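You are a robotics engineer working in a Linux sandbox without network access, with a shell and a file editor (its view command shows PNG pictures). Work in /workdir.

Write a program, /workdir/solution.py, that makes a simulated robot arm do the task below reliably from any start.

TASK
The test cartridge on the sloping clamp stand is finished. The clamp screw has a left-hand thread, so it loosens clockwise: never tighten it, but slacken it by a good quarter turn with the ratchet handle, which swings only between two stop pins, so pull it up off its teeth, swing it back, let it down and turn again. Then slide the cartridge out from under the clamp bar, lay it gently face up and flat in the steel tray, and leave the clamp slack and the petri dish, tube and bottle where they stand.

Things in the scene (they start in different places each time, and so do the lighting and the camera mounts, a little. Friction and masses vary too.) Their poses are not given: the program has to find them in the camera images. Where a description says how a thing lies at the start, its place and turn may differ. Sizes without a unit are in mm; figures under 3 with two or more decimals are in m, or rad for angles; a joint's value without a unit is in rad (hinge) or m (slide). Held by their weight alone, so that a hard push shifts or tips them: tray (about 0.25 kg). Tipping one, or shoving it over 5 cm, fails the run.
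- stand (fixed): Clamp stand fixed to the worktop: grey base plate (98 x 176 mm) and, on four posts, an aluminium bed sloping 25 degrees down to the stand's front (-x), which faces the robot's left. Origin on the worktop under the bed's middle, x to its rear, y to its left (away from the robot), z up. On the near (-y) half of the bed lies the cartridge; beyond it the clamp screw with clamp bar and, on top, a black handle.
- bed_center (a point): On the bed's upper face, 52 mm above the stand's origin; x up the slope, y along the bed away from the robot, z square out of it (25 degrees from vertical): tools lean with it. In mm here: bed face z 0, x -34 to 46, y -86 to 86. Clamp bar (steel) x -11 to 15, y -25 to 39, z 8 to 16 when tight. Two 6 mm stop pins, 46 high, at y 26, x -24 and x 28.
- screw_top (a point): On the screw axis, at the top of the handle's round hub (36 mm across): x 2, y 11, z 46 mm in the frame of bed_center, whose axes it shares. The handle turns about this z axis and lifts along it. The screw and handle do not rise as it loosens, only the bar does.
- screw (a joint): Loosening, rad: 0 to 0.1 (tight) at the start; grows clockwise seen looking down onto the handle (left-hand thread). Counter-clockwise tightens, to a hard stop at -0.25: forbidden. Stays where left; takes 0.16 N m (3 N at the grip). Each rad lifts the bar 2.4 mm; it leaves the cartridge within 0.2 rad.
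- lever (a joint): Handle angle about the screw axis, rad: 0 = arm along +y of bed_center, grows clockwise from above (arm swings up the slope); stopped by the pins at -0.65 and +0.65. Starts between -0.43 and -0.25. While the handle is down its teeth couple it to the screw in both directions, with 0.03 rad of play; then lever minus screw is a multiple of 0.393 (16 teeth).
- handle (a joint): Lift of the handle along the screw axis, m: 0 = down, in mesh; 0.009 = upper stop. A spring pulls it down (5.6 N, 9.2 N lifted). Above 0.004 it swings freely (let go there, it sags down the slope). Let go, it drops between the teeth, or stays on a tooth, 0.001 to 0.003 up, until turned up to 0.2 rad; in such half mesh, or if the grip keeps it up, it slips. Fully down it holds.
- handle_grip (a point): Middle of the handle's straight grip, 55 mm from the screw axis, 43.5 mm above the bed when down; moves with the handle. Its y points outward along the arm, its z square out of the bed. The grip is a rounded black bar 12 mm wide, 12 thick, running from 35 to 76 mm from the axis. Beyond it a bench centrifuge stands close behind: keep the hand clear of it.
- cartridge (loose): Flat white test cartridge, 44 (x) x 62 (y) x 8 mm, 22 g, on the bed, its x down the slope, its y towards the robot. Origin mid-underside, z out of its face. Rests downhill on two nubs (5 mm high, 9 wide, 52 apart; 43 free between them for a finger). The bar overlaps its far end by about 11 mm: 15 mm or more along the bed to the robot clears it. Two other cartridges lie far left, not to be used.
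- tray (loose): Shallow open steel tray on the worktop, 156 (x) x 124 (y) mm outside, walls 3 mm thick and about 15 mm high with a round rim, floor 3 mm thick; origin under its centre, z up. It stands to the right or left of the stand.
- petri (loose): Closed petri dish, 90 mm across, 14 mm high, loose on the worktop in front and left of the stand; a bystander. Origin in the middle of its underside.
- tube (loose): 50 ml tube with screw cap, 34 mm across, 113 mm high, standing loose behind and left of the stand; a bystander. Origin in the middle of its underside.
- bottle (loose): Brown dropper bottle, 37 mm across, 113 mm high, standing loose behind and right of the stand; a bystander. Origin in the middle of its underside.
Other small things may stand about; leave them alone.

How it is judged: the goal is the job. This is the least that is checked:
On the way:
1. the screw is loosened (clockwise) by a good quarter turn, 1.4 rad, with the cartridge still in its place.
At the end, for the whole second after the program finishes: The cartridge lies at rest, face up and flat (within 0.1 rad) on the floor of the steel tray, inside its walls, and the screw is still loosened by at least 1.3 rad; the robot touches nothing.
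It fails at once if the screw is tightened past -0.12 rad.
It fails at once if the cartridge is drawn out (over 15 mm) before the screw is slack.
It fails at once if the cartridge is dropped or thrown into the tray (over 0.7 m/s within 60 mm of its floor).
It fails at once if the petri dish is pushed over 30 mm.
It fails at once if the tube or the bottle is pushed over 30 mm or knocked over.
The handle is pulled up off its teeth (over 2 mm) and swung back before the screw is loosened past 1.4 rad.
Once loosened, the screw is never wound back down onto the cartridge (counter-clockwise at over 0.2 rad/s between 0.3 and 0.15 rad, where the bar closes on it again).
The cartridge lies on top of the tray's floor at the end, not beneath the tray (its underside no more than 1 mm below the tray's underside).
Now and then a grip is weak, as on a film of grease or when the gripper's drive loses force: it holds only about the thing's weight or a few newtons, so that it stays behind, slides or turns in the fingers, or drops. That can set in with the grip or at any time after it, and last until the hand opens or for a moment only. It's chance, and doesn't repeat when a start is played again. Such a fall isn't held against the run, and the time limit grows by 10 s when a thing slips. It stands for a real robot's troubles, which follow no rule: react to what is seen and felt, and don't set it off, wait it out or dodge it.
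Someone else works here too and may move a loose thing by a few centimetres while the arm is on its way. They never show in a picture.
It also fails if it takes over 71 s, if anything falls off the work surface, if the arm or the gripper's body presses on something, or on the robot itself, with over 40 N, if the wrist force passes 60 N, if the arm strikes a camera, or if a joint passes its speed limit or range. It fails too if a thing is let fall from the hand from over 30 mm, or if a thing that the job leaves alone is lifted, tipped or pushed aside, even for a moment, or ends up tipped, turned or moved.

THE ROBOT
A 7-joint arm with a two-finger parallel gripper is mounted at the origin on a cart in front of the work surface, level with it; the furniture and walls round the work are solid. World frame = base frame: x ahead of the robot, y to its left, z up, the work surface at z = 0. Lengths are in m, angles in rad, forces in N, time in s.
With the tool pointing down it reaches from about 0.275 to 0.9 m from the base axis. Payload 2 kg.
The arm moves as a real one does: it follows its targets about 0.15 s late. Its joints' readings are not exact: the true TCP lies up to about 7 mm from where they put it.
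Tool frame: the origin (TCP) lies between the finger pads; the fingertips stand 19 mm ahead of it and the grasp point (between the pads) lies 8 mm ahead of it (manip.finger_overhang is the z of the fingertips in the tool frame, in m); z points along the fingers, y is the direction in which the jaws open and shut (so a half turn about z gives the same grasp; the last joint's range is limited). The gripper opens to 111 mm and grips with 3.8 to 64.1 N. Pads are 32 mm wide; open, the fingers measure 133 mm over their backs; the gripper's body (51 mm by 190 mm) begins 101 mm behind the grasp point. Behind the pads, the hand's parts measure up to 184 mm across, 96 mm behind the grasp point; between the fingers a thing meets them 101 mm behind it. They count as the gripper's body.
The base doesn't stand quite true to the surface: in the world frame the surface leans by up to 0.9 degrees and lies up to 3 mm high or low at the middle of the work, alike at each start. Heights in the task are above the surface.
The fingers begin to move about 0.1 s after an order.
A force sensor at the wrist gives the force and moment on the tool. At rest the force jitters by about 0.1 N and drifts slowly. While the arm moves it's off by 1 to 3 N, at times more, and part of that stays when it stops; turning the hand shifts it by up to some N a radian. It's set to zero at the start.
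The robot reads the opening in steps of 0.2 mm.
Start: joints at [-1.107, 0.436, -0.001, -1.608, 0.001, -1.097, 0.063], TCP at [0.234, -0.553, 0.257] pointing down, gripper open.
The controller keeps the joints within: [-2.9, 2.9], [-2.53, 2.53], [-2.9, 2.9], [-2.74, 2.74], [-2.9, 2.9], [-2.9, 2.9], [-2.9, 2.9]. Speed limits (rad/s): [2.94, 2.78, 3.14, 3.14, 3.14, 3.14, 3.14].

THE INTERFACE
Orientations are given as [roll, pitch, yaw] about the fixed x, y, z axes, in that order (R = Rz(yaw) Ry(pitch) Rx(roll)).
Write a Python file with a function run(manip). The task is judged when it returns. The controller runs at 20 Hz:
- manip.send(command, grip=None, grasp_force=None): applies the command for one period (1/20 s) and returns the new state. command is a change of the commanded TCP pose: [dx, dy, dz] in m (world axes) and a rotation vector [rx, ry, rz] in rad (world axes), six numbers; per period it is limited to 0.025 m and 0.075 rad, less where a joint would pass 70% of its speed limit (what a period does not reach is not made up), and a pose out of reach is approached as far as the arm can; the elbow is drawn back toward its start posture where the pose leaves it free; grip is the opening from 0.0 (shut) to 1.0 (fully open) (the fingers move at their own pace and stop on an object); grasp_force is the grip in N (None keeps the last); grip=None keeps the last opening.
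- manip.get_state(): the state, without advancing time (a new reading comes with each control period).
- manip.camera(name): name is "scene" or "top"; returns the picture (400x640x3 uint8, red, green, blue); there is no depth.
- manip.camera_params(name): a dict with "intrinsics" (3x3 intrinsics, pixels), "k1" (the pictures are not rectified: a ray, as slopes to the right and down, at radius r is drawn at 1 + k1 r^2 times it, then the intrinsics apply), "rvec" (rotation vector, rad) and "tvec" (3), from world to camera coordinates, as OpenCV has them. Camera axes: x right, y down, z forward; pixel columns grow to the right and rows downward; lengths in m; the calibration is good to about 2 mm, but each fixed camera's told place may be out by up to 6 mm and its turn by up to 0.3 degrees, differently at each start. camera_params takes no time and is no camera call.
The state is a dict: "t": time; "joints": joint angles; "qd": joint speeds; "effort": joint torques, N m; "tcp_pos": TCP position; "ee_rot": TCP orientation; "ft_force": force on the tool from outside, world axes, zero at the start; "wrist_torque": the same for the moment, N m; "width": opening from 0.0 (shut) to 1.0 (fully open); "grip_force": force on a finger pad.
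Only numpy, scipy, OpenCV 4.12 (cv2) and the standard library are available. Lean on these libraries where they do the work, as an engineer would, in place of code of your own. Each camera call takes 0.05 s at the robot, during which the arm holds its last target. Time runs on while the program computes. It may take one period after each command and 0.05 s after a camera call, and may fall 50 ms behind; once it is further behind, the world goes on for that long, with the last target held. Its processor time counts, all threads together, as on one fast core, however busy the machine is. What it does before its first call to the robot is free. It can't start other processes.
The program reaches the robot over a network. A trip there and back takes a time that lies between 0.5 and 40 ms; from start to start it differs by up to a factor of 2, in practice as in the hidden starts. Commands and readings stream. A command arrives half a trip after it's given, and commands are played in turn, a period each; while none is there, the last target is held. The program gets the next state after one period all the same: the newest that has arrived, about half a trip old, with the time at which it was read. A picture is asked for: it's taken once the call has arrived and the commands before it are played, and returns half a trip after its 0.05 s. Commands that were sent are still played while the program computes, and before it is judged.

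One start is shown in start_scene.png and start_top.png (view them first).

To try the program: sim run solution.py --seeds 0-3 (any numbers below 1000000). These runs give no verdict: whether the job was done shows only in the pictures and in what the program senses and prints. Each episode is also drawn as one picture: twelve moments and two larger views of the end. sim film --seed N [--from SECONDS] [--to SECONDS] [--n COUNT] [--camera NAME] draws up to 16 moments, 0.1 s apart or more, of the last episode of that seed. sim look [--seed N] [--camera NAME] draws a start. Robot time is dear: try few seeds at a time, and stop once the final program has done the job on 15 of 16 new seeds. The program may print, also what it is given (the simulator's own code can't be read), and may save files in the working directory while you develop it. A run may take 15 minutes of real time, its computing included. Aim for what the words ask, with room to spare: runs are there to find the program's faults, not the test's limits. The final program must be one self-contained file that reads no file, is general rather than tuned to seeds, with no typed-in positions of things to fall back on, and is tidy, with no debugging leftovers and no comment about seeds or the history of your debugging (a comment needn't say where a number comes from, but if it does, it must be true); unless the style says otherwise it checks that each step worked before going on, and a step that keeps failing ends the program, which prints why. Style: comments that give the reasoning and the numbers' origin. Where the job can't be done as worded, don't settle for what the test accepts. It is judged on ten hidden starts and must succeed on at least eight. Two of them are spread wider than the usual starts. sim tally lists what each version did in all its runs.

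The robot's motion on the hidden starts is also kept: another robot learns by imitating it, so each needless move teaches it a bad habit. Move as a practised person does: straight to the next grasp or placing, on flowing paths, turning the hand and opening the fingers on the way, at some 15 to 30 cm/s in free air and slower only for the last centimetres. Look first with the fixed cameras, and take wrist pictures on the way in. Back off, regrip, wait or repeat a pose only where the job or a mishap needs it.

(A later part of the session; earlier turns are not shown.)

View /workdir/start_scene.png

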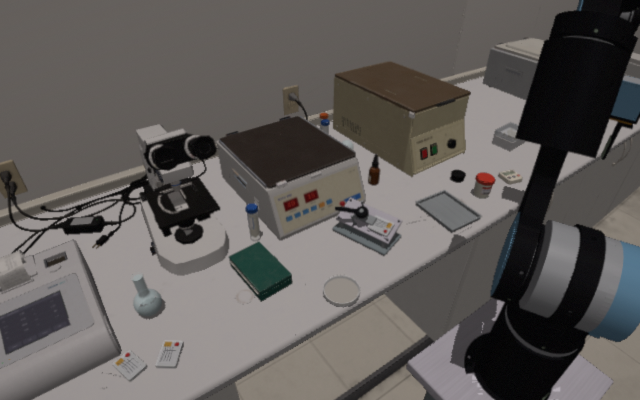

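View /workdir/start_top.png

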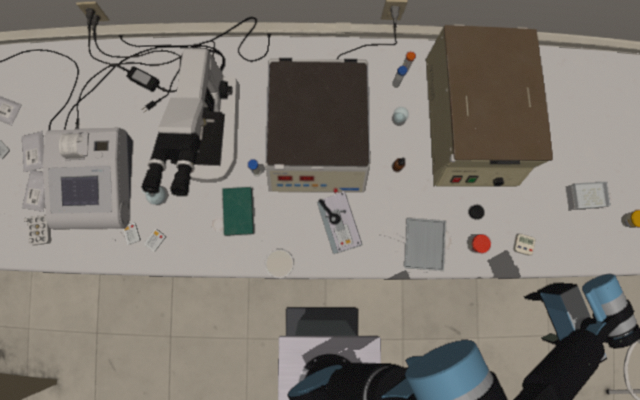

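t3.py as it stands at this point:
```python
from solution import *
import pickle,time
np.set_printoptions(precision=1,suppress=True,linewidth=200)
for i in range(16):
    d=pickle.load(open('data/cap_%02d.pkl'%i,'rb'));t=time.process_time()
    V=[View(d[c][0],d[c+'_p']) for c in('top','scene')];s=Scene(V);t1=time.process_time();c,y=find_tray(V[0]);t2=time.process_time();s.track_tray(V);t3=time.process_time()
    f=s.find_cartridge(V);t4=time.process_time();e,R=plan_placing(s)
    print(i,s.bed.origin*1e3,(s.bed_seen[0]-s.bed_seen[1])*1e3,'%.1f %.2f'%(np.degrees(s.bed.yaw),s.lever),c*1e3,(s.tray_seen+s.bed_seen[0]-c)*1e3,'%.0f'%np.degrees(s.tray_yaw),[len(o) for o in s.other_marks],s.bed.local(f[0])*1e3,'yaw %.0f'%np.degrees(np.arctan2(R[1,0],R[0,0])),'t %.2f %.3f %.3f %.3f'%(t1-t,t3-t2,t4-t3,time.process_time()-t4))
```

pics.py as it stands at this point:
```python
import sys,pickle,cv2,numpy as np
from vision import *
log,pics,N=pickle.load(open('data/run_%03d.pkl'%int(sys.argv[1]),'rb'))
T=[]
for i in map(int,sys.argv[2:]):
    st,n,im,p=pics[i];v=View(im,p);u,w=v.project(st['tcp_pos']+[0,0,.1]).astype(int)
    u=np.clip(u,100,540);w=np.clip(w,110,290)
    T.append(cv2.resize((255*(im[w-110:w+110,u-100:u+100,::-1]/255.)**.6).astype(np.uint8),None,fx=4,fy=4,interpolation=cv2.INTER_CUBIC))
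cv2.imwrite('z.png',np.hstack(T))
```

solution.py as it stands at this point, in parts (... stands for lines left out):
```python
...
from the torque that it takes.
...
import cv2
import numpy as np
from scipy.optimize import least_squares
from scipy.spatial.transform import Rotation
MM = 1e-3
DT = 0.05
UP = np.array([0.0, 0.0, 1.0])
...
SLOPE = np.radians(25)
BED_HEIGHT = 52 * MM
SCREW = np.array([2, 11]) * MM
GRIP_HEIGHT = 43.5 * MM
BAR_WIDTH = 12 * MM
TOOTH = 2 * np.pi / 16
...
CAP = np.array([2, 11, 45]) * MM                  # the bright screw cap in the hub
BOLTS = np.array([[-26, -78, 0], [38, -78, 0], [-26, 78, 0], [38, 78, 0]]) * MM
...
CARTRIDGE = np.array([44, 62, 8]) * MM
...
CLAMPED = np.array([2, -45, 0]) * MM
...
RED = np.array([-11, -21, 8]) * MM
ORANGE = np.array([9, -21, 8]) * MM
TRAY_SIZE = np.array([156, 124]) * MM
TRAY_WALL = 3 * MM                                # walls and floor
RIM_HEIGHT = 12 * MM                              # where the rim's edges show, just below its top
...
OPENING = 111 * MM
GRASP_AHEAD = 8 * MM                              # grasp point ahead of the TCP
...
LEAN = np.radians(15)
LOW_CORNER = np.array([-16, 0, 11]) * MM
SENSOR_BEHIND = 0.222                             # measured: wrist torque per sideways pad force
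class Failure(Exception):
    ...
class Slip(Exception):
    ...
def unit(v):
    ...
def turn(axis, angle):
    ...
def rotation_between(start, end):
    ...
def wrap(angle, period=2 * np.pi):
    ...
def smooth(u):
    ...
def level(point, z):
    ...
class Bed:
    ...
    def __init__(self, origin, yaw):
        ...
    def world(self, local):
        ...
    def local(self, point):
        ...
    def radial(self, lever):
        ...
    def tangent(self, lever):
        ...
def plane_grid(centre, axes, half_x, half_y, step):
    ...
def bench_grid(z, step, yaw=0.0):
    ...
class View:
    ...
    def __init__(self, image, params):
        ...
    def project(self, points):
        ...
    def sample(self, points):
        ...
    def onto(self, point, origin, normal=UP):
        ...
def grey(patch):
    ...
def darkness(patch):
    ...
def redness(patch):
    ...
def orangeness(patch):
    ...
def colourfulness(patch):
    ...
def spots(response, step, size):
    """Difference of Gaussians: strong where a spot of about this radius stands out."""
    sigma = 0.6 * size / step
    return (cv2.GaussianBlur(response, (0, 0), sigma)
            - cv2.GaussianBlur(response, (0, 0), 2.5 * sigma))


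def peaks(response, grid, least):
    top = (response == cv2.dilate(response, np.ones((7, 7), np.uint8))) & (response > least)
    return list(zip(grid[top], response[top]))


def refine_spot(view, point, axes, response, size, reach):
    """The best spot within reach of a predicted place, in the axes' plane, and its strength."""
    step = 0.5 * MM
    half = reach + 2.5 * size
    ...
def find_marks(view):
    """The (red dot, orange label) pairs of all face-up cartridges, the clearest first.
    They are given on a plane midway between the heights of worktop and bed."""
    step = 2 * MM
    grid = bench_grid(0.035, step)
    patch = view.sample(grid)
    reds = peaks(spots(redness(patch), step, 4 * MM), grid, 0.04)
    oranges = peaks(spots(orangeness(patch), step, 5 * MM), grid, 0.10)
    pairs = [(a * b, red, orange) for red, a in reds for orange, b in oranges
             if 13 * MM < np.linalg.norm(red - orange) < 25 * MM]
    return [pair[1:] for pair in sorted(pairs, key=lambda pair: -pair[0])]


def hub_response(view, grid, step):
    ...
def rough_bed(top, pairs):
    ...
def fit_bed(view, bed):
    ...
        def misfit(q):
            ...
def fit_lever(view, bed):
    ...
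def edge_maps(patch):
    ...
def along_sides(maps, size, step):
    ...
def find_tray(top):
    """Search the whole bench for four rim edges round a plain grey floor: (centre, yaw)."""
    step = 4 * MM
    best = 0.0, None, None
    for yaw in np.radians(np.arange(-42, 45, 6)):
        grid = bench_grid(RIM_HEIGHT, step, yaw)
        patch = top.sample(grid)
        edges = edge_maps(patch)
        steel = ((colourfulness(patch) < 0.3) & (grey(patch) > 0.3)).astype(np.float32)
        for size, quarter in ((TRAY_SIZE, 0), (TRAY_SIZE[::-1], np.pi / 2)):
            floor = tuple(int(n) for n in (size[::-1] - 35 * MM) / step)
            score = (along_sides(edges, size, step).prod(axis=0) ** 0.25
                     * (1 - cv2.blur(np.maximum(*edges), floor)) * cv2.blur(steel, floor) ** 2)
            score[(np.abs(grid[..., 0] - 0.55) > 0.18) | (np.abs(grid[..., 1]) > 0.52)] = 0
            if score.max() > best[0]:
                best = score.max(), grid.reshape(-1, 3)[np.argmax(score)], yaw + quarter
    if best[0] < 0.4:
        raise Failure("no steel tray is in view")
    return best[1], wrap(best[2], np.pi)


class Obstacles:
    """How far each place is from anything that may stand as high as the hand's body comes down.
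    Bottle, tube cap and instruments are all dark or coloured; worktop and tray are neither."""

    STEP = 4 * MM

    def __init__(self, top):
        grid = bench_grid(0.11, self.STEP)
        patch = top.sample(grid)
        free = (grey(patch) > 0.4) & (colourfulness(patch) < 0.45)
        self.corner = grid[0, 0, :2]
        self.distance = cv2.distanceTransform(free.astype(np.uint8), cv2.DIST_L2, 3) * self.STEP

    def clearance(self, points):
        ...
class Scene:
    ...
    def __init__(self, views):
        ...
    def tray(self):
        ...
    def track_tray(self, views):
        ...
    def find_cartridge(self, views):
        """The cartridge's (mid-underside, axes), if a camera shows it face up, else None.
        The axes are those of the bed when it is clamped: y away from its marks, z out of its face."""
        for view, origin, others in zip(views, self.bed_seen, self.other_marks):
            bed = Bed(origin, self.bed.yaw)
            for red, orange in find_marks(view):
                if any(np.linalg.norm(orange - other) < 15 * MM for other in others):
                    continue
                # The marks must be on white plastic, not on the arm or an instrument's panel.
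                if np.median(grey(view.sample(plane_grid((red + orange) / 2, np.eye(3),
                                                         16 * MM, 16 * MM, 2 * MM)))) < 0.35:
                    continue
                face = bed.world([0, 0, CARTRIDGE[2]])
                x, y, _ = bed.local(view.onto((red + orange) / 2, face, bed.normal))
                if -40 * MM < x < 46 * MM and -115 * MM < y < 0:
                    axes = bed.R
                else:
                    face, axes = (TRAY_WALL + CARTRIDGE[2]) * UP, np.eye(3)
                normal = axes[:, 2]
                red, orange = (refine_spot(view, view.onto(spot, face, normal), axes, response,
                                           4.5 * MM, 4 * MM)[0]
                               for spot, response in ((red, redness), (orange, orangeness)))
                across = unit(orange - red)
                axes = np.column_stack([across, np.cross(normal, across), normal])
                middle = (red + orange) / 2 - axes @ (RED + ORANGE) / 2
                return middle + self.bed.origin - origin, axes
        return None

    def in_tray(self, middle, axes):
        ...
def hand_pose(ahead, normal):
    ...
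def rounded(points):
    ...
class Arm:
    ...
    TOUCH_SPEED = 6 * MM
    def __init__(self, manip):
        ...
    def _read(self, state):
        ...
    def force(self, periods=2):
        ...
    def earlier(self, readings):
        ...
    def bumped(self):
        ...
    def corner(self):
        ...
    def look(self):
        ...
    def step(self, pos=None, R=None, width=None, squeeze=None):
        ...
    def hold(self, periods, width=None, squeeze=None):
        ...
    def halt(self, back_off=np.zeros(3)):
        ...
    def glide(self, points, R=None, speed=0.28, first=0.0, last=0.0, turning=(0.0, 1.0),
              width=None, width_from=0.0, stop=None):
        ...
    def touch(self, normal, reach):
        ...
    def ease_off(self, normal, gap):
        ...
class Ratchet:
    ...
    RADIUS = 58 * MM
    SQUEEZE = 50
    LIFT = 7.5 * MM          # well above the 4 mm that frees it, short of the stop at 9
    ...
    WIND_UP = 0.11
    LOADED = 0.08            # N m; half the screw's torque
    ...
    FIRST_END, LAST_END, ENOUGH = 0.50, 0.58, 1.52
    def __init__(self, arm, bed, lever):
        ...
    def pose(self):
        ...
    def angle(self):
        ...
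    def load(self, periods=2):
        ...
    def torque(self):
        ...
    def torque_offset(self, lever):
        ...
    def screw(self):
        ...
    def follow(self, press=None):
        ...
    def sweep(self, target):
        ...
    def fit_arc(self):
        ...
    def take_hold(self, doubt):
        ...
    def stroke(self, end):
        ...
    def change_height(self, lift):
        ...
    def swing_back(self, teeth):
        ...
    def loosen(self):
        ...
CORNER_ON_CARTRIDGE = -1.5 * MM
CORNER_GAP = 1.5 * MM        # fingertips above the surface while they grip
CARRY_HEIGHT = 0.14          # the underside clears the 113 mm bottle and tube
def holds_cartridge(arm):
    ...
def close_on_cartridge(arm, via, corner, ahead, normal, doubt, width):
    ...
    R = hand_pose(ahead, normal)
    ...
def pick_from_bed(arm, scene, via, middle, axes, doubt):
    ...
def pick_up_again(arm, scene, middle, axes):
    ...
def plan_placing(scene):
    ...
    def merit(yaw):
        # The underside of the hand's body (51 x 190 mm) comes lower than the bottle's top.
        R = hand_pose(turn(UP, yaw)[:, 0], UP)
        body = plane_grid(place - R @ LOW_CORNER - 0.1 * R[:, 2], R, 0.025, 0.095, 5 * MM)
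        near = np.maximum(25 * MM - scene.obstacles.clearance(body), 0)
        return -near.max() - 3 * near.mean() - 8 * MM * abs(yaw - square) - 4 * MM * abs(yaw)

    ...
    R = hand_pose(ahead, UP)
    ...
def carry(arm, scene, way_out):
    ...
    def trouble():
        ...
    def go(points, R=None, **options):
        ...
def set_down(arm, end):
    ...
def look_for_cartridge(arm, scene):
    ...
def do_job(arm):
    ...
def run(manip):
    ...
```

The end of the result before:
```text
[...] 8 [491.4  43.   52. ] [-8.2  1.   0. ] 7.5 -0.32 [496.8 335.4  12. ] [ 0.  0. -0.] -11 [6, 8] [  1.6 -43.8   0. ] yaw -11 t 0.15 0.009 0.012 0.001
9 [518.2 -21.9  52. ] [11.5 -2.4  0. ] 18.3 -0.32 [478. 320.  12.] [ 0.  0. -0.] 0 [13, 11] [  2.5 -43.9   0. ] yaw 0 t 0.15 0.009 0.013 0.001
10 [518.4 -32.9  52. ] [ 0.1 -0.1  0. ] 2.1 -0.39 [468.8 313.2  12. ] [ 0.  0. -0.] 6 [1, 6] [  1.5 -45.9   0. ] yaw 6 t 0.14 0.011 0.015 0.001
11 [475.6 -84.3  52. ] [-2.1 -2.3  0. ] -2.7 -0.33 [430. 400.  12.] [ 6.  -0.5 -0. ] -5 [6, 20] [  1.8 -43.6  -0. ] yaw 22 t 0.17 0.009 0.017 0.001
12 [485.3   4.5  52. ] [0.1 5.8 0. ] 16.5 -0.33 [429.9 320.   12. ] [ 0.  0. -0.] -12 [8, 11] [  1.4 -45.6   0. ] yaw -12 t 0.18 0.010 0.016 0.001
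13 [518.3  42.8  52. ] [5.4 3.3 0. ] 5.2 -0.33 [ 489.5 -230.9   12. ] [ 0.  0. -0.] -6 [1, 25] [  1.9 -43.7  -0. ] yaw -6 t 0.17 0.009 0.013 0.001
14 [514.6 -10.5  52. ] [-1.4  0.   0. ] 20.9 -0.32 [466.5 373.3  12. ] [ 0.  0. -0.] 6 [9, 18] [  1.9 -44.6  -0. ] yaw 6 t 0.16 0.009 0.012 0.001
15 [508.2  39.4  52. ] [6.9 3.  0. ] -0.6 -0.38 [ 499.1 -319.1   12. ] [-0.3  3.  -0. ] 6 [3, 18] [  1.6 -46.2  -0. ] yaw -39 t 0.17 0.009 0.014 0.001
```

```bash
cd /workdir; cat > t4.py <<'E'
from solution import *
import pickle
T=[]
for i in range(16):
    d=pickle.load(open('data/cap_%02d.pkl'%i,'rb'))
    V=[View(d[c][0],d[c+'_p']) for c in('top','scene')]
    for v in V:
        o=[]
        for r,g in find_marks(v)[:5]:
            P=v.sample(np.array([[r,g]]));N=v.sample(plane_grid((r+g)/2,np.eye(3),.016,.016,.002))
            o.append('(%.2f %.2f) r%.2f o%.2f g%.2f c%.2f'%(*g[:2],redness(P)[0,0],orangeness(P)[0,1],np.median(grey(N)),np.median(colourfulness(N))))
        if i in(1,4,5,6,10,11,13,14):print(i,*o,sep=' | ')
    p=V[0].sample(bench_grid(.06,.004));r,g,b=cv2.split(p)
    m=(r>1.2*g)&(g>b)&(r<.7);m2=(b>1.5*r)&(b>.5)
    im=(np.clip(p[...,::-1],0,1)*200).astype(np.uint8);im[m]=(255,0,255);im[m2]=(0,255,0);T.append(im[::-1,::-1])
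cv2.imwrite('z.png',cv2.resize(np.vstack([np.hstack(T[i:i+4]) for i in range(0,16,4)]),None,fx=1.5,fy=1.5))
E
python3 t4.py
```

View /workdir/z.png

```text
1 | (0.46 0.56) r0.67 o0.59 g0.91 c0.04 | (0.45 0.03) r0.52 o0.56 g0.81 c0.06 | (0.69 0.26) r-0.04 o0.03 g0.53 c0.05 | (0.72 0.26) r-0.04 o-0.01 g0.98 c0.01 | (0.71 0.29) r-0.02 o-0.02 g0.93 c0.02
1 | (0.45 0.56) r0.97 o0.51 g0.92 c0.04 | (0.80 0.23) r-0.02 o-0.01 g0.97 c0.01 | (0.78 0.24) r-0.03 o-0.00 g0.95 c0.02 | (0.78 0.20) r-0.12 o-0.00 g0.50 c0.07 | (0.62 -0.10) r-0.03 o0.08 g0.58 c0.13
4 | (0.46 0.55) r0.86 o0.66 g0.85 c0.06 | (0.45 -0.00) r0.63 o0.59 g0.87 c0.03 | (0.73 0.28) r-0.02 o0.05 g0.84 c0.09 | (0.71 0.30) r-0.00 o0.11 g0.52 c0.11 | (0.72 0.32) r-0.00 o-0.00 g0.81 c0.02
4 | (0.45 0.56) r1.03 o0.48 g0.86 c0.05 | (0.47 -0.03) r0.73 o0.41 g0.81 c0.06 | (0.62 -0.10) r0.00 o0.08 g0.59 c0.15 | (0.62 -0.10) r-0.02 o0.08 g0.63 c0.13 | (0.65 0.03) r0.03 o0.33 g0.52 c0.19
5 | (0.47 0.55) r0.67 o0.66 g0.84 c0.06 | (0.45 0.02) r0.64 o0.56 g0.85 c0.09 | (0.63 0.25) r0.03 o0.11 g0.53 c0.13 | (0.65 0.28) r0.03 o-0.01 g0.71 c0.07 | (0.63 0.25) r-0.01 o0.11 g0.53 c0.15
5 | (0.45 0.56) r1.14 o0.51 g0.85 c0.08 | (0.62 -0.10) r0.03 o0.09 g0.57 c0.18 | (0.62 -0.06) r0.03 o0.06 g0.50 c0.18 | (0.62 -0.08) r-0.00 o0.07 g0.55 c0.18 | (0.62 -0.08) r0.03 o0.07 g0.50 c0.18
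6 | (0.47 0.55) r0.54 o0.52 g0.88 c0.04 | (0.46 -0.04) r0.44 o0.44 g0.87 c0.03 | (0.70 0.26) r-0.02 o0.05 g0.59 c0.07 | (0.70 0.26) r-0.01 o0.05 g0.58 c0.06
6 | (0.46 0.56) r1.03 o0.51 g0.88 c0.04 | (0.63 -0.10) r-0.04 o0.08 g0.62 c0.09 | (0.67 0.07) r-0.05 o0.07 g0.60 c0.12 | (0.66 0.02) r-0.05 o0.33 g0.59 c0.19 | (0.66 0.10) r-0.05 o0.08 g0.59 c0.12
10 | (0.47 0.55) r0.49 o0.45 g0.93 c0.03 | (0.45 -0.04) r0.42 o0.39 g0.87 c0.04
10 | (0.45 0.56) r0.74 o0.41 g0.94 c0.03 | (0.66 0.09) r-0.04 o0.07 g0.70 c0.12 | (0.66 0.09) r-0.04 o0.07 g0.72 c0.12 | (0.66 0.03) r-0.05 o0.32 g0.69 c0.23 | (0.66 0.09) r-0.05 o0.07 g0.71 c0.12
11 | (0.41 -0.09) r0.72 o0.54 g0.91 c0.03 | (0.46 0.55) r0.59 o0.56 g0.91 c0.04 | (0.69 0.21) r-0.03 o0.01 g0.46 c0.16 | (0.72 0.22) r-0.03 o-0.00 g0.49 c0.16 | (0.70 0.21) r-0.03 o-0.00 g0.49 c0.16
11 | (0.44 0.56) r1.04 o0.50 g0.91 c0.03 | (0.61 -0.10) r-0.03 o0.08 g0.53 c0.15 | (0.61 -0.10) r-0.03 o0.08 g0.43 c0.10 | (0.60 -0.08) r-0.07 o0.07 g0.42 c0.09 | (0.60 -0.08) r-0.04 o0.07 g0.56 c0.09
13 | (0.47 0.55) r0.49 o0.47 g0.92 c0.03 | (0.46 0.03) r0.39 o0.42 g0.86 c0.04
13 | (0.45 0.56) r1.00 o0.52 g0.91 c0.03 | (0.80 0.22) r-0.05 o-0.02 g0.88 c0.03 | (0.55 0.35) r-0.02 o0.04 g0.32 c0.24 | (0.46 0.32) r-0.01 o0.02 g0.33 c0.33 | (0.54 0.35) r-0.03 o0.03 g0.32 c0.28
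14 | (0.46 0.56) r0.47 o0.53 g0.90 c0.03 | (0.46 -0.04) r0.30 o0.55 g0.79 c0.04 | (0.69 0.28) r-0.05 o0.03 g0.53 c0.11 | (0.69 0.28) r-0.04 o0.03 g0.55 c0.06 | (0.69 0.28) r-0.01 o0.03 g0.56 c0.05
14 | (0.45 0.56) r0.66 o0.38 g0.92 c0.03 | (0.80 0.22) r-0.02 o-0.01 g0.68 c0.02 | (0.62 -0.10) r-0.02 o0.09 g0.76 c0.10 | (0.61 -0.08) r-0.05 o0.07 g0.75 c0.10 | (0.66 0.10) r-0.05 o0.08 g0.73 c0.13
```

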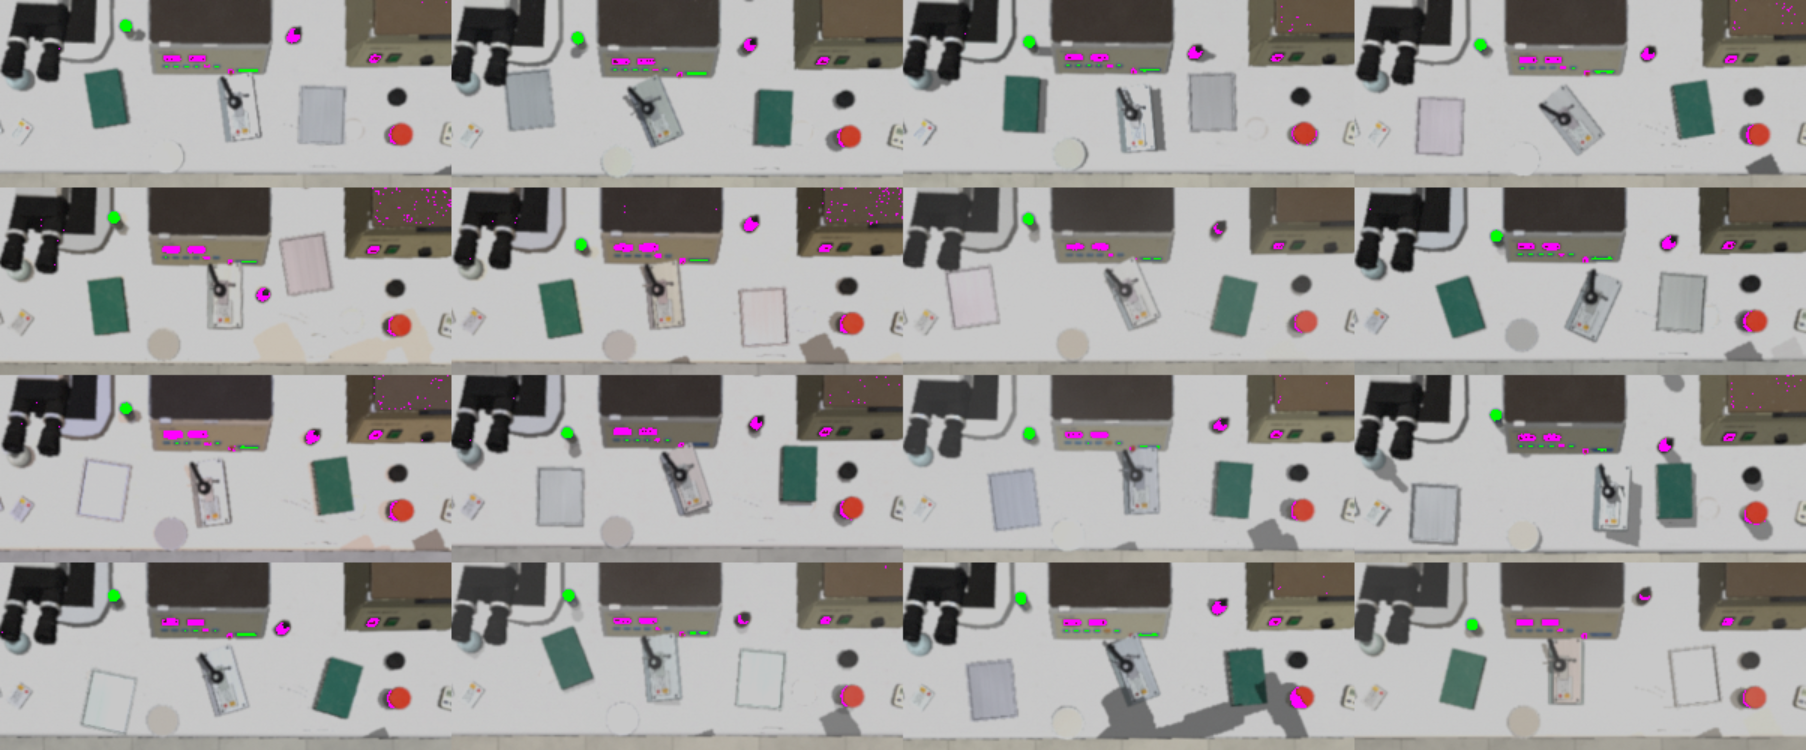

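```bash
cd /workdir; python3 - <<'E'
s=open('solution.py').read()
def rep(a,b):
    global s
    assert s.count(a)==1,a
    s=s.replace(a,b)
rep('''def peaks(response, grid, least):
    top = (response == cv2.dilate(response, np.ones((7, 7), np.uint8))) & (response > least)
    return list(zip(grid[top], response[top]))
''','''def peaks(response, grid, step, size, least):
    """Places where the response is both a spot and itself above least, with their strength."""
    score = spots(np.maximum(response, 0), step, size)
    top = (score == cv2.dilate(score, np.ones((7, 7), np.uint8))) & (score > 0.25 * least)
    top &= response > least
    return list(zip(grid[top], score[top]))
''')
rep('''    reds = peaks(spots(redness(patch), step, 4 * MM), grid, 0.04)
    oranges = peaks(spots(orangeness(patch), step, 5 * MM), grid, 0.10)
    pairs = [(a * b, red, orange) for red, a in reds for orange, b in oranges
             if 13 * MM < np.linalg.norm(red - orange) < 25 * MM]
''','''    # The thresholds are half of what the marks gave in the dullest light met with.
    reds = peaks(redness(patch), grid, step, 4 * MM, 0.14)
    oranges = peaks(orangeness(patch), grid, step, 5 * MM, 0.2)

    def on_white(point):
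        around = view.sample(plane_grid(point, np.eye(3), 16 * MM, 16 * MM, step))
        return np.median(grey(around)) > 0.3 and np.median(colourfulness(around)) < 0.2

    # They are 20 mm apart, more or less according to how the slope is seen.
    pairs = [(a * b, red, orange) for red, a in reds for orange, b in oranges
             if 12 * MM < np.linalg.norm(red - orange) < 32 * MM and on_white((red + orange) / 2)]
''')
rep('''                # The marks must be on white plastic, not on the arm or an instrument's panel.
                if np.median(grey(view.sample(plane_grid((red + orange) / 2, np.eye(3),
                                                         16 * MM, 16 * MM, 2 * MM)))) < 0.35:
                    continue
''','')
rep('''    """How far each place is from anything that may stand as high as the hand's body comes down.
    Bottle, tube cap and instruments are all dark or coloured; worktop and tray are neither."""
''','''    """How far each place is from the brown bottle and from the tube's blue cap: the loose things
    tall enough to meet the hand's body. Like colours on the instruments do no harm."""
''')
rep('''        grid = bench_grid(0.11, self.STEP)
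        patch = top.sample(grid)
        free = (grey(patch) > 0.4) & (colourfulness(patch) < 0.45)
''','''        grid = bench_grid(0.09, self.STEP)
        r, g, b = cv2.split(cv2.blur(top.sample(grid), (3, 3)))
        # The shaded side of a bright red thing looks brown too.
        by_red = cv2.dilate(((r > 2 * g) & (r > 0.7)).astype(np.uint8), np.ones((13, 13))) > 0
        free = ~((r > 1.15 * g) & (g > b) & (r < 0.6) & ~by_red | (b > 1.5 * r) & (b > 0.5))
''')
rep("np.maximum(25 * MM - scene","np.maximum(30 * MM - scene")
open('solution.py','w').write(s)
E
OMP_NUM_THREADS=1 python3 t3.py
cat > go.sh <<'E'
cd /workdir; cat solution.py dbg.py rec.py > x.py; for s in "$@"; do sim run x.py --seeds $s | grep -v '^1 run\|printed:'; done
E
sh go.sh 1 4
```

```text
0 [509.2 -35.8  52. ] [11.5  0.5  0. ] 7.9 -0.30 [ 494. -264.   12.] [ 0.  0. -0.] 0 [1, 1] [  2.1 -44.3   0. ] yaw 0 t 0.19 0.010 0.018 0.001
1 [505.6  59.5  52. ] [-3.7  3.   0. ] 22.7 -0.36 [536.  400.7  12. ] [-0.3  3.  -0. ] 6 [1, 1] [  2.3 -45.3  -0. ] yaw 6 t 0.20 0.011 0.018 0.001
2 [478.6 -14.5  52. ] [11.9 -9.2  0. ] 5.1 -0.35 [ 530. -236.   12.] [ 0.  9. -0.] 0 [1, 1] [  2.3 -44.8  -0. ] yaw 0 t 0.18 0.011 0.013 0.001
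3 [481.3  27.7  52. ] [-2.5 -6.3  0. ] 37.8 -0.37 [466.  386.9  12. ] [ 0.  0. -0.] -6 [1, 1] [  1.4 -45.2  -0. ] yaw -6 t 0.20 0.011 0.019 0.001
4 [515.4   2.3  52. ] [-5.8  1.3  0. ] 0.3 -0.37 [ 601.7 -223.8   12. ] [ 0.  0. -0.] 6 [1, 1] [  1.4 -44.8   0. ] yaw 6 t 0.18 0.010 0.013 0.001
5 [517.1  37.3  52. ] [-6.2 -1.   0. ] 5.9 -0.34 [ 454.5 -239.3   12. ] [ 0. -0. -0.] 6 [1, 1] [  1.4 -45.2  -0. ] yaw 6 t 0.20 0.011 0.018 0.001
6 [521.3  -6.2  52. ] [-6.1 -2.9  0. ] 23.7 -0.31 [511.9 429.5  12. ] [-0.6  2.9 -0. ] 12 [1, 1] [  2.2 -43.6  -0. ] yaw 12 t 0.19 0.010 0.015 0.001
7 [483.7 -33.5  52. ] [10.6 -4.   0. ] -24.4 -0.34 [ 496.  -283.9   12. ] [-2.7  3.3 -0. ] -6 [1, 1] [  2.3 -44.1   0. ] yaw -6 t 0.21 0.010 0.017 0.001
8 [491.4  43.   52. ] [-8.2  1.   0. ] 7.5 -0.32 [496.8 335.4  12. ] [ 0.  0. -0.] -11 [1, 1] [  1.6 -43.8   0. ] yaw -11 t 0.18 0.011 0.014 0.001
9 [518.2 -21.9  52. ] [11.5 -2.4  0. ] 18.3 -0.32 [478. 320.  12.] [ 0.  0. -0.] 0 [1, 1] [  2.5 -43.9   0. ] yaw 0 t 0.18 0.010 0.016 0.001
10 [518.4 -32.9  52. ] [ 0.1 -0.1  0. ] 2.1 -0.39 [468.8 313.2  12. ] [ 0.  0. -0.] 6 [1, 1] [  1.5 -45.9   0. ] yaw 6 t 0.18 0.011 0.013 0.001
11 [475.6 -84.3  52. ] [-2.1 -2.3  0. ] -2.7 -0.33 [430. 400.  12.] [ 6.  -0.5 -0. ] -5 [1, 1] [  1.8 -43.6  -0. ] yaw -5 t 0.20 0.011 0.023 0.001
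12 [485.3   4.5  52. ] [0.1 5.8 0. ] 16.5 -0.33 [429.9 320.   12. ] [ 0.  0. -0.] -12 [1, 1] [  1.4 -45.6   0. ] yaw -12 t 0.20 0.012 0.015 0.001
13 [518.3  42.8  52. ] [5.4 3.3 0. ] 5.2 -0.33 [ 489.5 -230.9   12. ] [ 0.  0. -0.] -6 [1, 3] [  1.9 -43.7  -0. ] yaw -6 t 0.17 0.010 0.012 0.001
14 [514.6 -10.5  52. ] [-1.4  0.   0. ] 20.9 -0.32 [466.5 373.3  12. ] [ 0.  0. -0.] 6 [1, 1] [  1.9 -44.6  -0. ] yaw 6 t 0.19 0.012 0.018 0.002
15 [508.2  39.4  52. ] [6.9 3.  0. ] -0.6 -0.38 [ 499.1 -319.1   12. ] [-0.3  3.  -0. ] 6 [1, 1] [  1.6 -46.2  -0. ] yaw 6 t 0.19 0.010 0.021 0.001
seed 1: ran (26.27 s, 0.24 s of it while the program computed)
  peaks (forces smoothed over 0.04 s; joint_speed as a share of its limit): {'wrist_N': 16.74, 'joint_speed': 0.22}
     0.30 track_tray [535.7 403.7  12. ] 6
     0.30 __init__ bed [505.6  59.5  52. ] yaw 22.7 lever -0.36 top-scene [-3.7  3.1  0. ]
     6.20 take_hold lever -0.31 centre [ 9.  13.6 41.5]
     7.75 stroke lever 0.50 screw 0.77 endM 0.16 arc [ 8.1 -3. ] r 63.4
    12.70 stroke lever 0.58 screw 1.70 endM 0.13 arc [ 8.  -4.8] r 65.2
    17.10 touch True corner [463.5  27.4  51. ]
    17.55 close_on_cartridge height -6.6 at [463.   28.   52.1]
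    17.67 track_tray [535.7 403.7  12. ] 6
    21.18 track_tray [532.7 403.4  12. ] 6
    22.13 carry planned corner [5.087e+02 3.881e+02 4.000e-01] hand yaw 6
    23.13 touch True corner [509.  387.7   2.7]
    24.97 track_tray [532.7 403.4  12. ] 6
    24.97 in_tray True [-23.   -6.3  -0. ]
    done: the clamp is slack and the cartridge lies in the tray
    log 4
seed 1 drawn, picture: /workdir/pics/film_23_1.png
seed 4: ran (25.97 s, 0.25 s of it while the program computed)
  peaks (forces smoothed over 0.04 s; joint_speed as a share of its limit): {'wrist_N': 11.8, 'joint_speed': 0.54}
     0.30 track_tray [ 601.7 -223.8   12. ] 6
     0.30 __init__ bed [515.4   2.3  52. ] yaw 0.3 lever -0.37 top-scene [-5.8  1.3  0. ]
     5.65 take_hold lever -0.32 centre [ 6.2 12.6 41.5]
     7.25 stroke lever 0.50 screw 0.77 endM 0.16 arc [ 3.8 -0. ] r 59.2
    12.25 stroke lever 0.58 screw 1.70 endM 0.14 arc [ 3.7 -0.5] r 59.6
    16.40 touch True corner [468.6  -7.   50.2]
    16.85 close_on_cartridge height -5.4 at [468.6  -6.2  51.7]
    16.97 track_tray [ 601.7 -223.8   12. ] 6
    19.98 track_tray [ 601.7 -223.8   12. ] 11
    20.93 carry planned corner [ 5.791e+02 -2.350e+02 -3.000e-01] hand yaw 11
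    22.83 touch True corner [ 579.3 -235.5   -3.5]
    24.60 track_tray [ 604.6 -223.3   12. ] 11
    24.60 in_tray True [-28.3  -2.6   0. ]
    done: the clamp is slack and the cartridge lies in the tray
    log 5
seed 4 drawn, picture: /workdir/pics/film_24_4.png
```

```bash
cd /workdir; python3 plot.py 4 4.6 19; cp z.png z1.png; python3 pics.py 4 2 4 5 6; python3 -c "
import cv2;a=cv2.imread('z.png');cv2.imwrite('z.png',cv2.resize(a,None,fx=.6,fy=.6,interpolation=cv2.INTER_AREA))"
```

View /workdir/z1.png

View /workdir/z.png

View /workdir/pics/film_23_1.png

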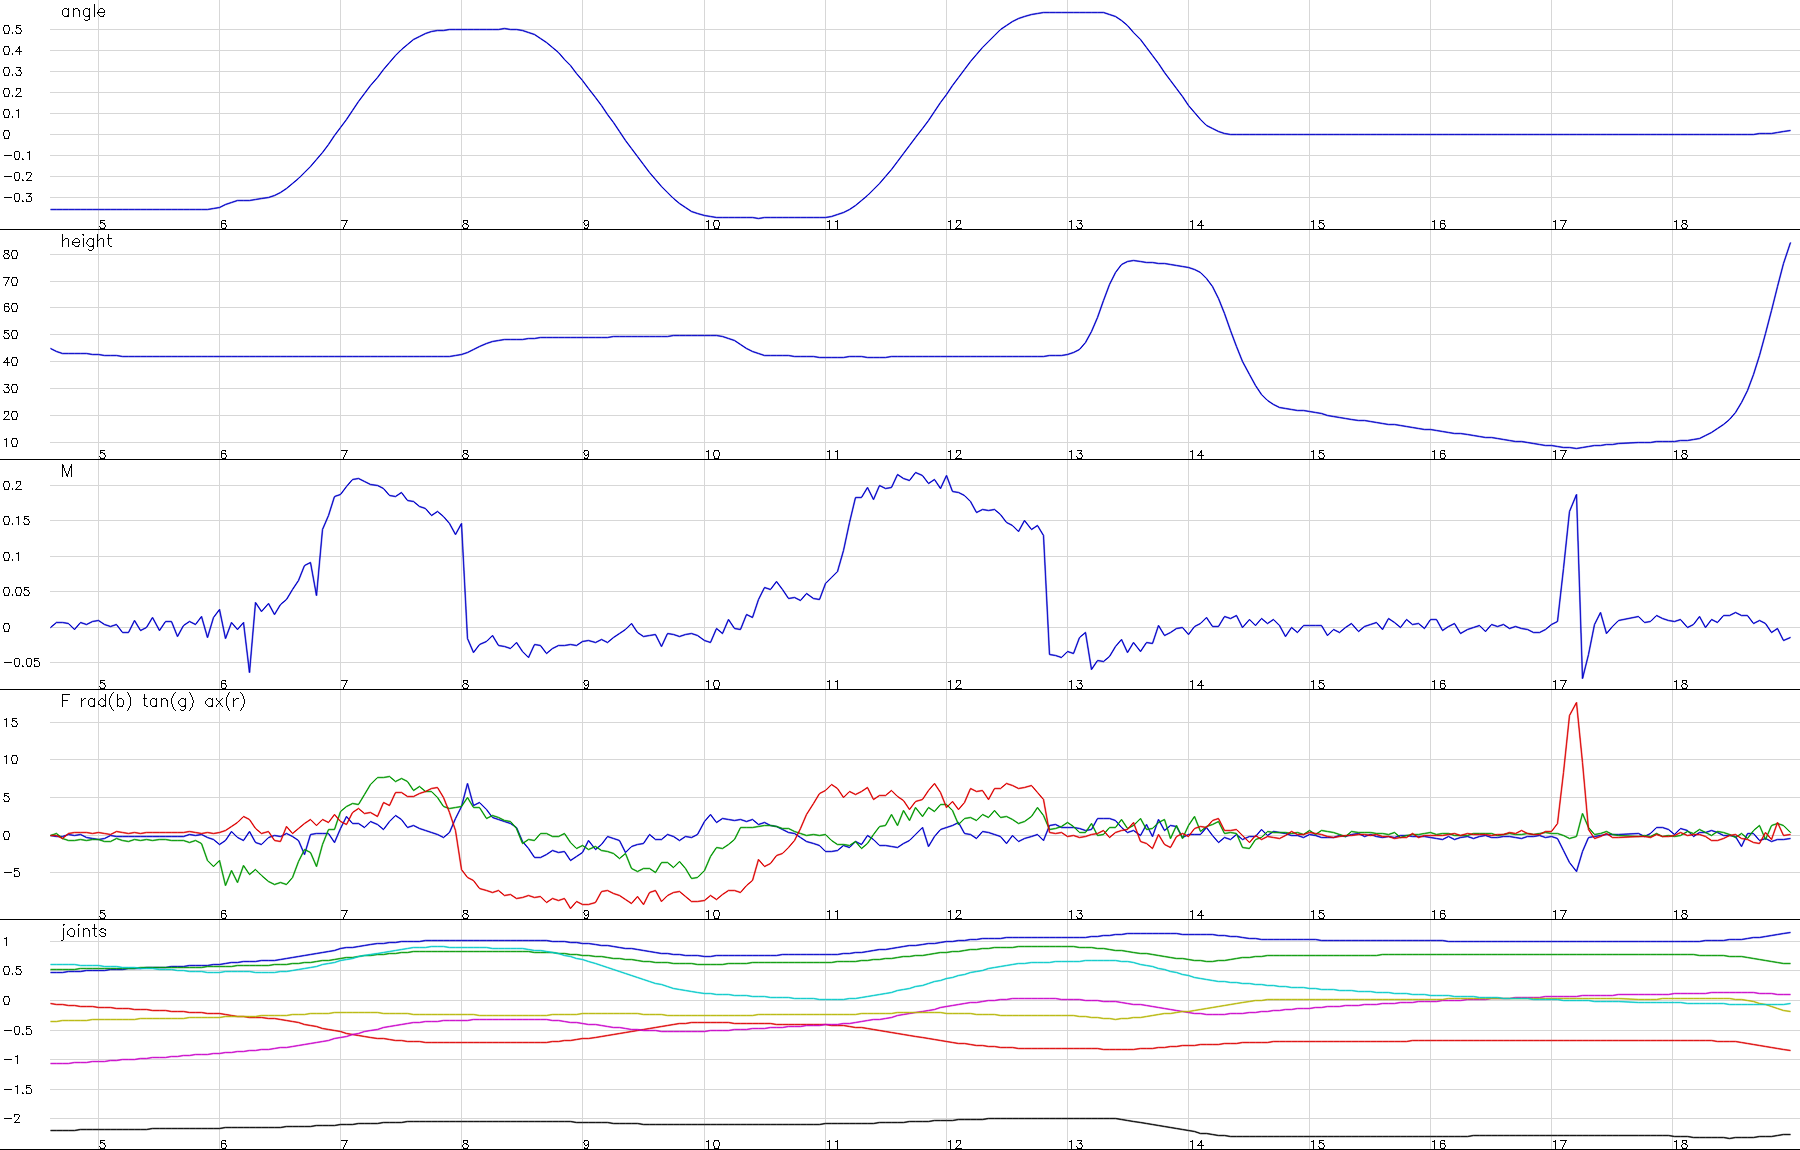

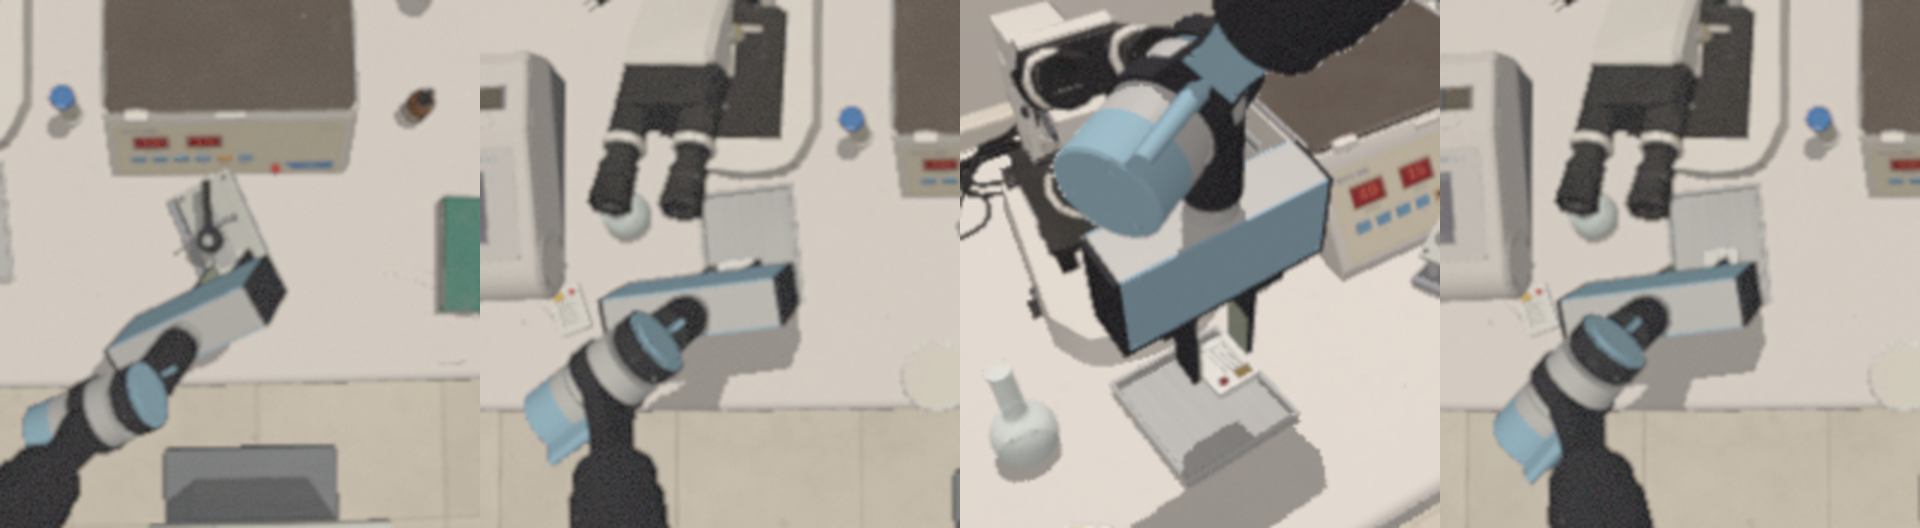

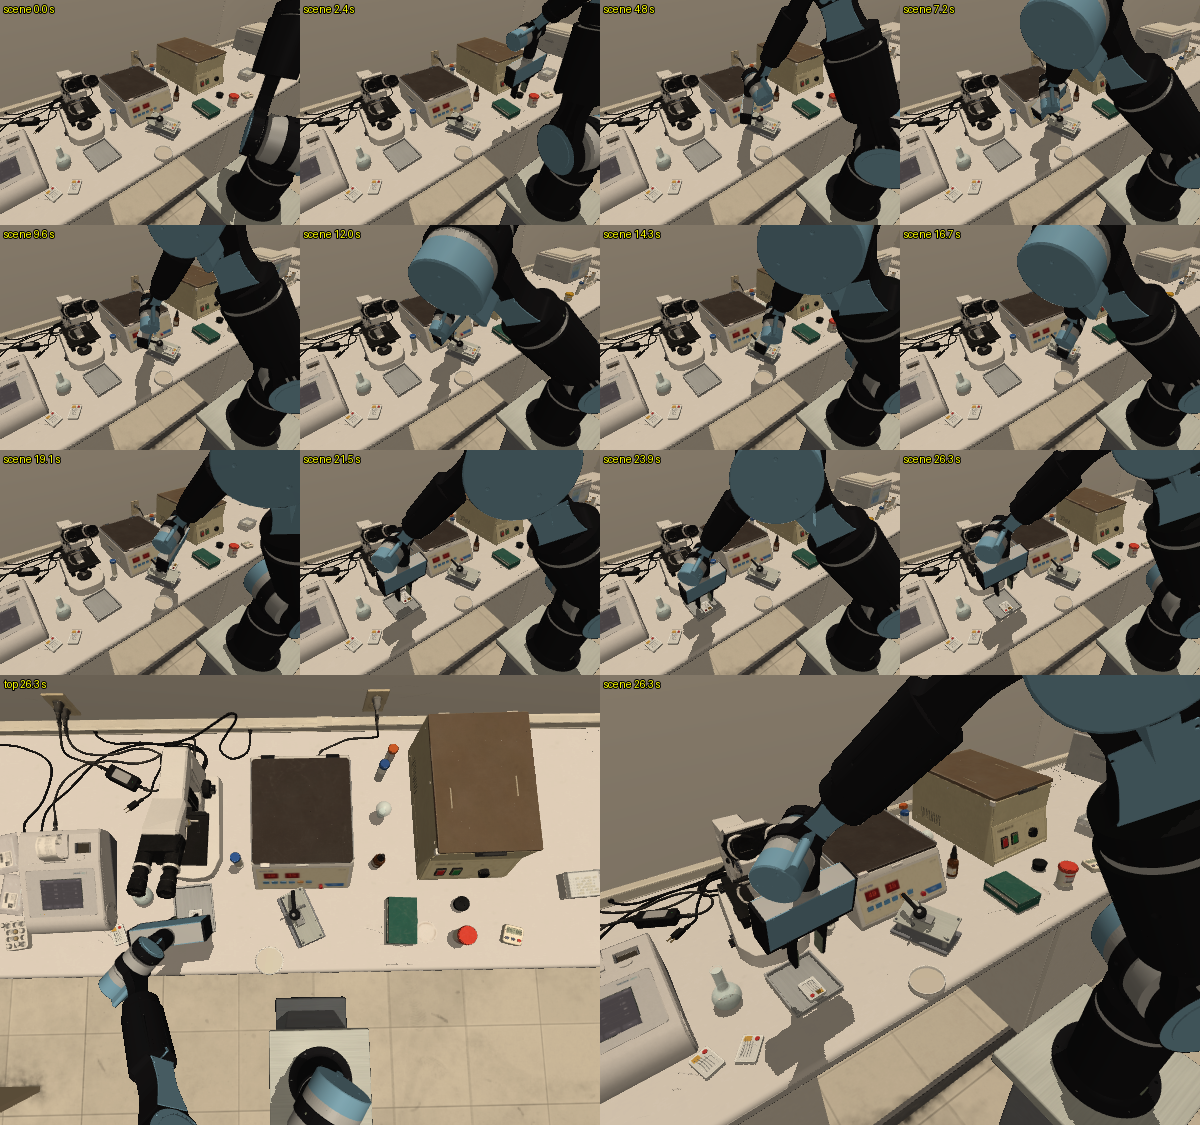

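```bash
cd /workdir; sh go.sh 7 3 11 6 2 13
```

```text
seed 7: ran (26.66 s, 0.23 s of it while the program computed)
  peaks (forces smoothed over 0.04 s; joint_speed as a share of its limit): {'wrist_N': 11.87, 'joint_speed': 0.55}
     0.30 track_tray [ 493.4 -280.6   12. ] -6
     0.30 __init__ bed [483.7 -33.5  52. ] yaw -24.4 lever -0.34 top-scene [10.6 -4.   0. ]
     5.35 take_hold lever -0.29 centre [ 8.1 13.2 41.5]
     6.90 stroke lever 0.50 screw 0.77 endM 0.15 arc [4.4 1.6] r 58.0
    11.95 stroke lever 0.58 screw 1.70 endM 0.13 arc [4.2 0.9] r 58.7
    16.25 touch True corner [438.5 -23.5  49.9]
    16.70 close_on_cartridge height -6.0 at [438.4 -23.   51.3]
    16.82 track_tray [ 493.4 -280.6   12. ] -6
    19.95 track_tray [ 487.4 -280.    12. ] -6
    20.90 carry planned corner [ 478.5 -283.9   -0.6] hand yaw -6
    22.20 touch True corner [ 4.788e+02 -2.844e+02 -2.000e-01]
    25.30 track_tray [ 490.4 -280.3   12. ] -6
    25.30 in_tray True [-0.5 -3.5 -0. ]
    done: the clamp is slack and the cartridge lies in the tray
    log 6
seed 7 drawn, picture: /workdir/pics/film_25_7.png
seed 3: ran (25.02 s, 0.23 s of it while the program computed)
  peaks (forces smoothed over 0.04 s; joint_speed as a share of its limit): {'wrist_N': 16.05, 'joint_speed': 0.66}; upsets: ['tray was moved 25 mm at 5.8 s']
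     0.30 track_tray [466.  386.9  12. ] -6
     0.30 __init__ bed [481.3  27.7  52. ] yaw 37.8 lever -0.37 top-scene [-2.5 -6.3  0. ]
     6.10 take_hold lever -0.32 centre [-2.5  9.3 41.5]
     7.70 stroke lever 0.50 screw 0.77 endM 0.16 arc [-3.4 -4.8] r 60.6
    12.40 stroke lever 0.58 screw 1.70 endM 0.14 arc [-3.4 -4.8] r 60.6
    16.00 touch True corner [441.4  -4.8  50.2]
    16.45 close_on_cartridge height -2.1 at [441.2  -3.9  51.8]
    16.57 track_tray [451.4 411.2  12. ] -1
    20.45 track_tray [445.4 408.3  12. ] -1
    21.35 carry planned corner [ 4.400e+02  4.102e+02 -3.000e-01] hand yaw -1
    21.90 touch True corner [440.7 408.9   4.2]
    23.73 track_tray [445.4 408.3  12. ] -1
    23.73 in_tray True [-1.8 -0.1  0. ]
    done: the clamp is slack and the cartridge lies in the tray
    log 7
seed 3 drawn, picture: /workdir/pics/film_26_3.png
seed 11: ran (25.43 s, 0.24 s of it while the program computed)
  peaks (forces smoothed over 0.04 s; joint_speed as a share of its limit): {'wrist_N': 16.89, 'joint_speed': 0.23}
     0.28 track_tray [434.4 402.5  12. ] -1
     0.28 __init__ bed [475.6 -84.3  52. ] yaw -2.7 lever -0.33 top-scene [-2.2 -2.3  0. ]
     5.38 take_hold lever -0.28 centre [ 6.3 12.5 41.5]
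     6.88 stroke lever 0.50 screw 0.77 endM 0.15 arc [2.5 2.2] r 56.6
    11.78 stroke lever 0.58 screw 1.70 endM 0.17 arc [2.4 1.7] r 57.1
    15.88 touch True corner [430.8 -90.   50. ]
    16.33 close_on_cartridge height -5.1 at [430.6 -89.2  51.1]
    16.46 track_tray [434.4 402.5  12. ] -1
    20.63 track_tray [437.4 402.5  12. ] -1
    21.58 carry planned corner [438.5 399.2  -0.6] hand yaw -1
    22.28 touch True corner [438.7 398.8   3.4]
    24.13 track_tray [437.4 402.5  12. ] -1
    24.13 in_tray True [ 0.5 -2.4  0. ]
    done: the clamp is slack and the cartridge lies in the tray
    log 8
seed 11 drawn, picture: /workdir/pics/film_27_11.png
seed 6: ran (25.68 s, 0.29 s of it while the program computed)
  peaks (forces smoothed over 0.04 s; joint_speed as a share of its limit): {'wrist_N': 17.33, 'joint_speed': 0.2}
     0.35 track_tray [511.3 432.4  12. ] 12
     0.35 __init__ bed [521.3  -6.2  52. ] yaw 23.7 lever -0.31 top-scene [-6.  -2.9  0. ]
     5.90 take_hold lever -0.26 centre [ 0.5 10.5 41.5]
     7.40 stroke lever 0.50 screw 0.77 endM 0.28 arc [-0.2 -7.4] r 64.7
    12.45 stroke lever 0.58 screw 1.71 endM 0.24 arc [-0.3 -8.6] r 66.1
    16.30 touch True corner [472.7 -32.4  50.4]
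    16.75 close_on_cartridge height -3.3 at [472.3 -31.8  51.5]
    16.88 track_tray [511.3 432.4  12. ] 12
    20.85 track_tray [511.3 432.4  12. ] 7
    21.80 carry planned corner [ 4.815e+02  4.262e+02 -2.000e-01] hand yaw 7
    22.55 touch True corner [481.8 425.7   3.4]
    24.32 track_tray [511.3 432.4  12. ] 7
    24.32 in_tray True [-23.1   0.7   0. ]
    done: the clamp is slack and the cartridge lies in the tray
    log 9
seed 6 drawn, picture: /workdir/pics/film_28_6.png
seed 2: ran (26.36 s, 0.24 s of it while the program computed)
  peaks (forces smoothed over 0.04 s; joint_speed as a share of its limit): {'wrist_N': 19.75, 'joint_speed': 0.65}; upsets: ['tray was moved 19 mm at 19.3 s']
     0.29 track_tray [ 530. -227.   12.] 0
     0.29 __init__ bed [478.6 -14.5  52. ] yaw 5.1 lever -0.35 top-scene [11.9 -9.3  0. ]
     5.84 take_hold lever -0.30 centre [ 9.9 13.9 41.5]
     7.39 stroke lever 0.50 screw 0.77 endM 0.16 arc [ 8.3 -1.9] r 62.4
    12.39 stroke lever 0.58 screw 1.71 endM 0.14 arc [ 8.  -3.8] r 64.5
    16.89 touch True corner [429.9 -32.5  50.4]
    17.34 close_on_cartridge height -7.2 at [429.6 -31.8  51.5]
    17.46 track_tray [ 530. -227.   12.] 0
    20.27 track_tray [ 542. -233.   12.] 0
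    21.27 carry planned corner [ 5.077e+02 -2.389e+02 -1.000e-01] hand yaw -0
    23.23 touch True corner [ 507.9 -239.4   -3.6]
    24.99 track_tray [ 542. -233.   12.] 0
    24.99 in_tray True [-25.   -0.3   0. ]
    done: the clamp is slack and the cartridge lies in the tray
    log 10
seed 2 drawn, picture: /workdir/pics/film_29_2.png
seed 13: ran (28.87 s, 0.23 s of it while the program computed)
  peaks (forces smoothed over 0.04 s; joint_speed as a share of its limit): {'wrist_N': 16.04, 'joint_speed': 0.52}; upsets: ['tray was moved 32 mm at 1.7 s']
     0.30 track_tray [ 489.5 -230.9   12. ] -6
     0.30 __init__ bed [518.3  42.8  52. ] yaw 5.2 lever -0.33 top-scene [5.3 3.3 0. ]
     5.80 take_hold lever -0.28 centre [ 5.2 12.1 41.5]
     7.30 stroke lever 0.50 screw 0.65 endM -0.09 arc [ 3.4 -3.7] r 62.8
    11.85 stroke lever 0.58 screw 1.36 endM 0.10 arc [ 3.1 -5.1] r 64.2
    15.00 stroke lever 0.58 screw 1.81 endM 0.11 arc [ 3.2 -5.3] r 64.4
    19.10 touch True corner [467.7  29.9  50.6]
    19.55 close_on_cartridge height -4.7 at [467.6  30.7  52.1]
    19.68 track_tray [ 471.8 -256.2   12. ] -6
    22.95 track_tray [ 471.8 -256.2   12. ] -6
    23.90 carry planned corner [ 462.8 -263.1    0. ] hand yaw -6
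    25.75 touch True corner [ 463.  -263.5   -2.9]
    27.57 track_tray [ 471.8 -256.2   12. ] -6
    27.57 in_tray True [ 0.7 -5.1  0. ]
    done: the clamp is slack and the cartridge lies in the tray
    log 11
seed 13 drawn, picture: /workdir/pics/film_30_13.png
```

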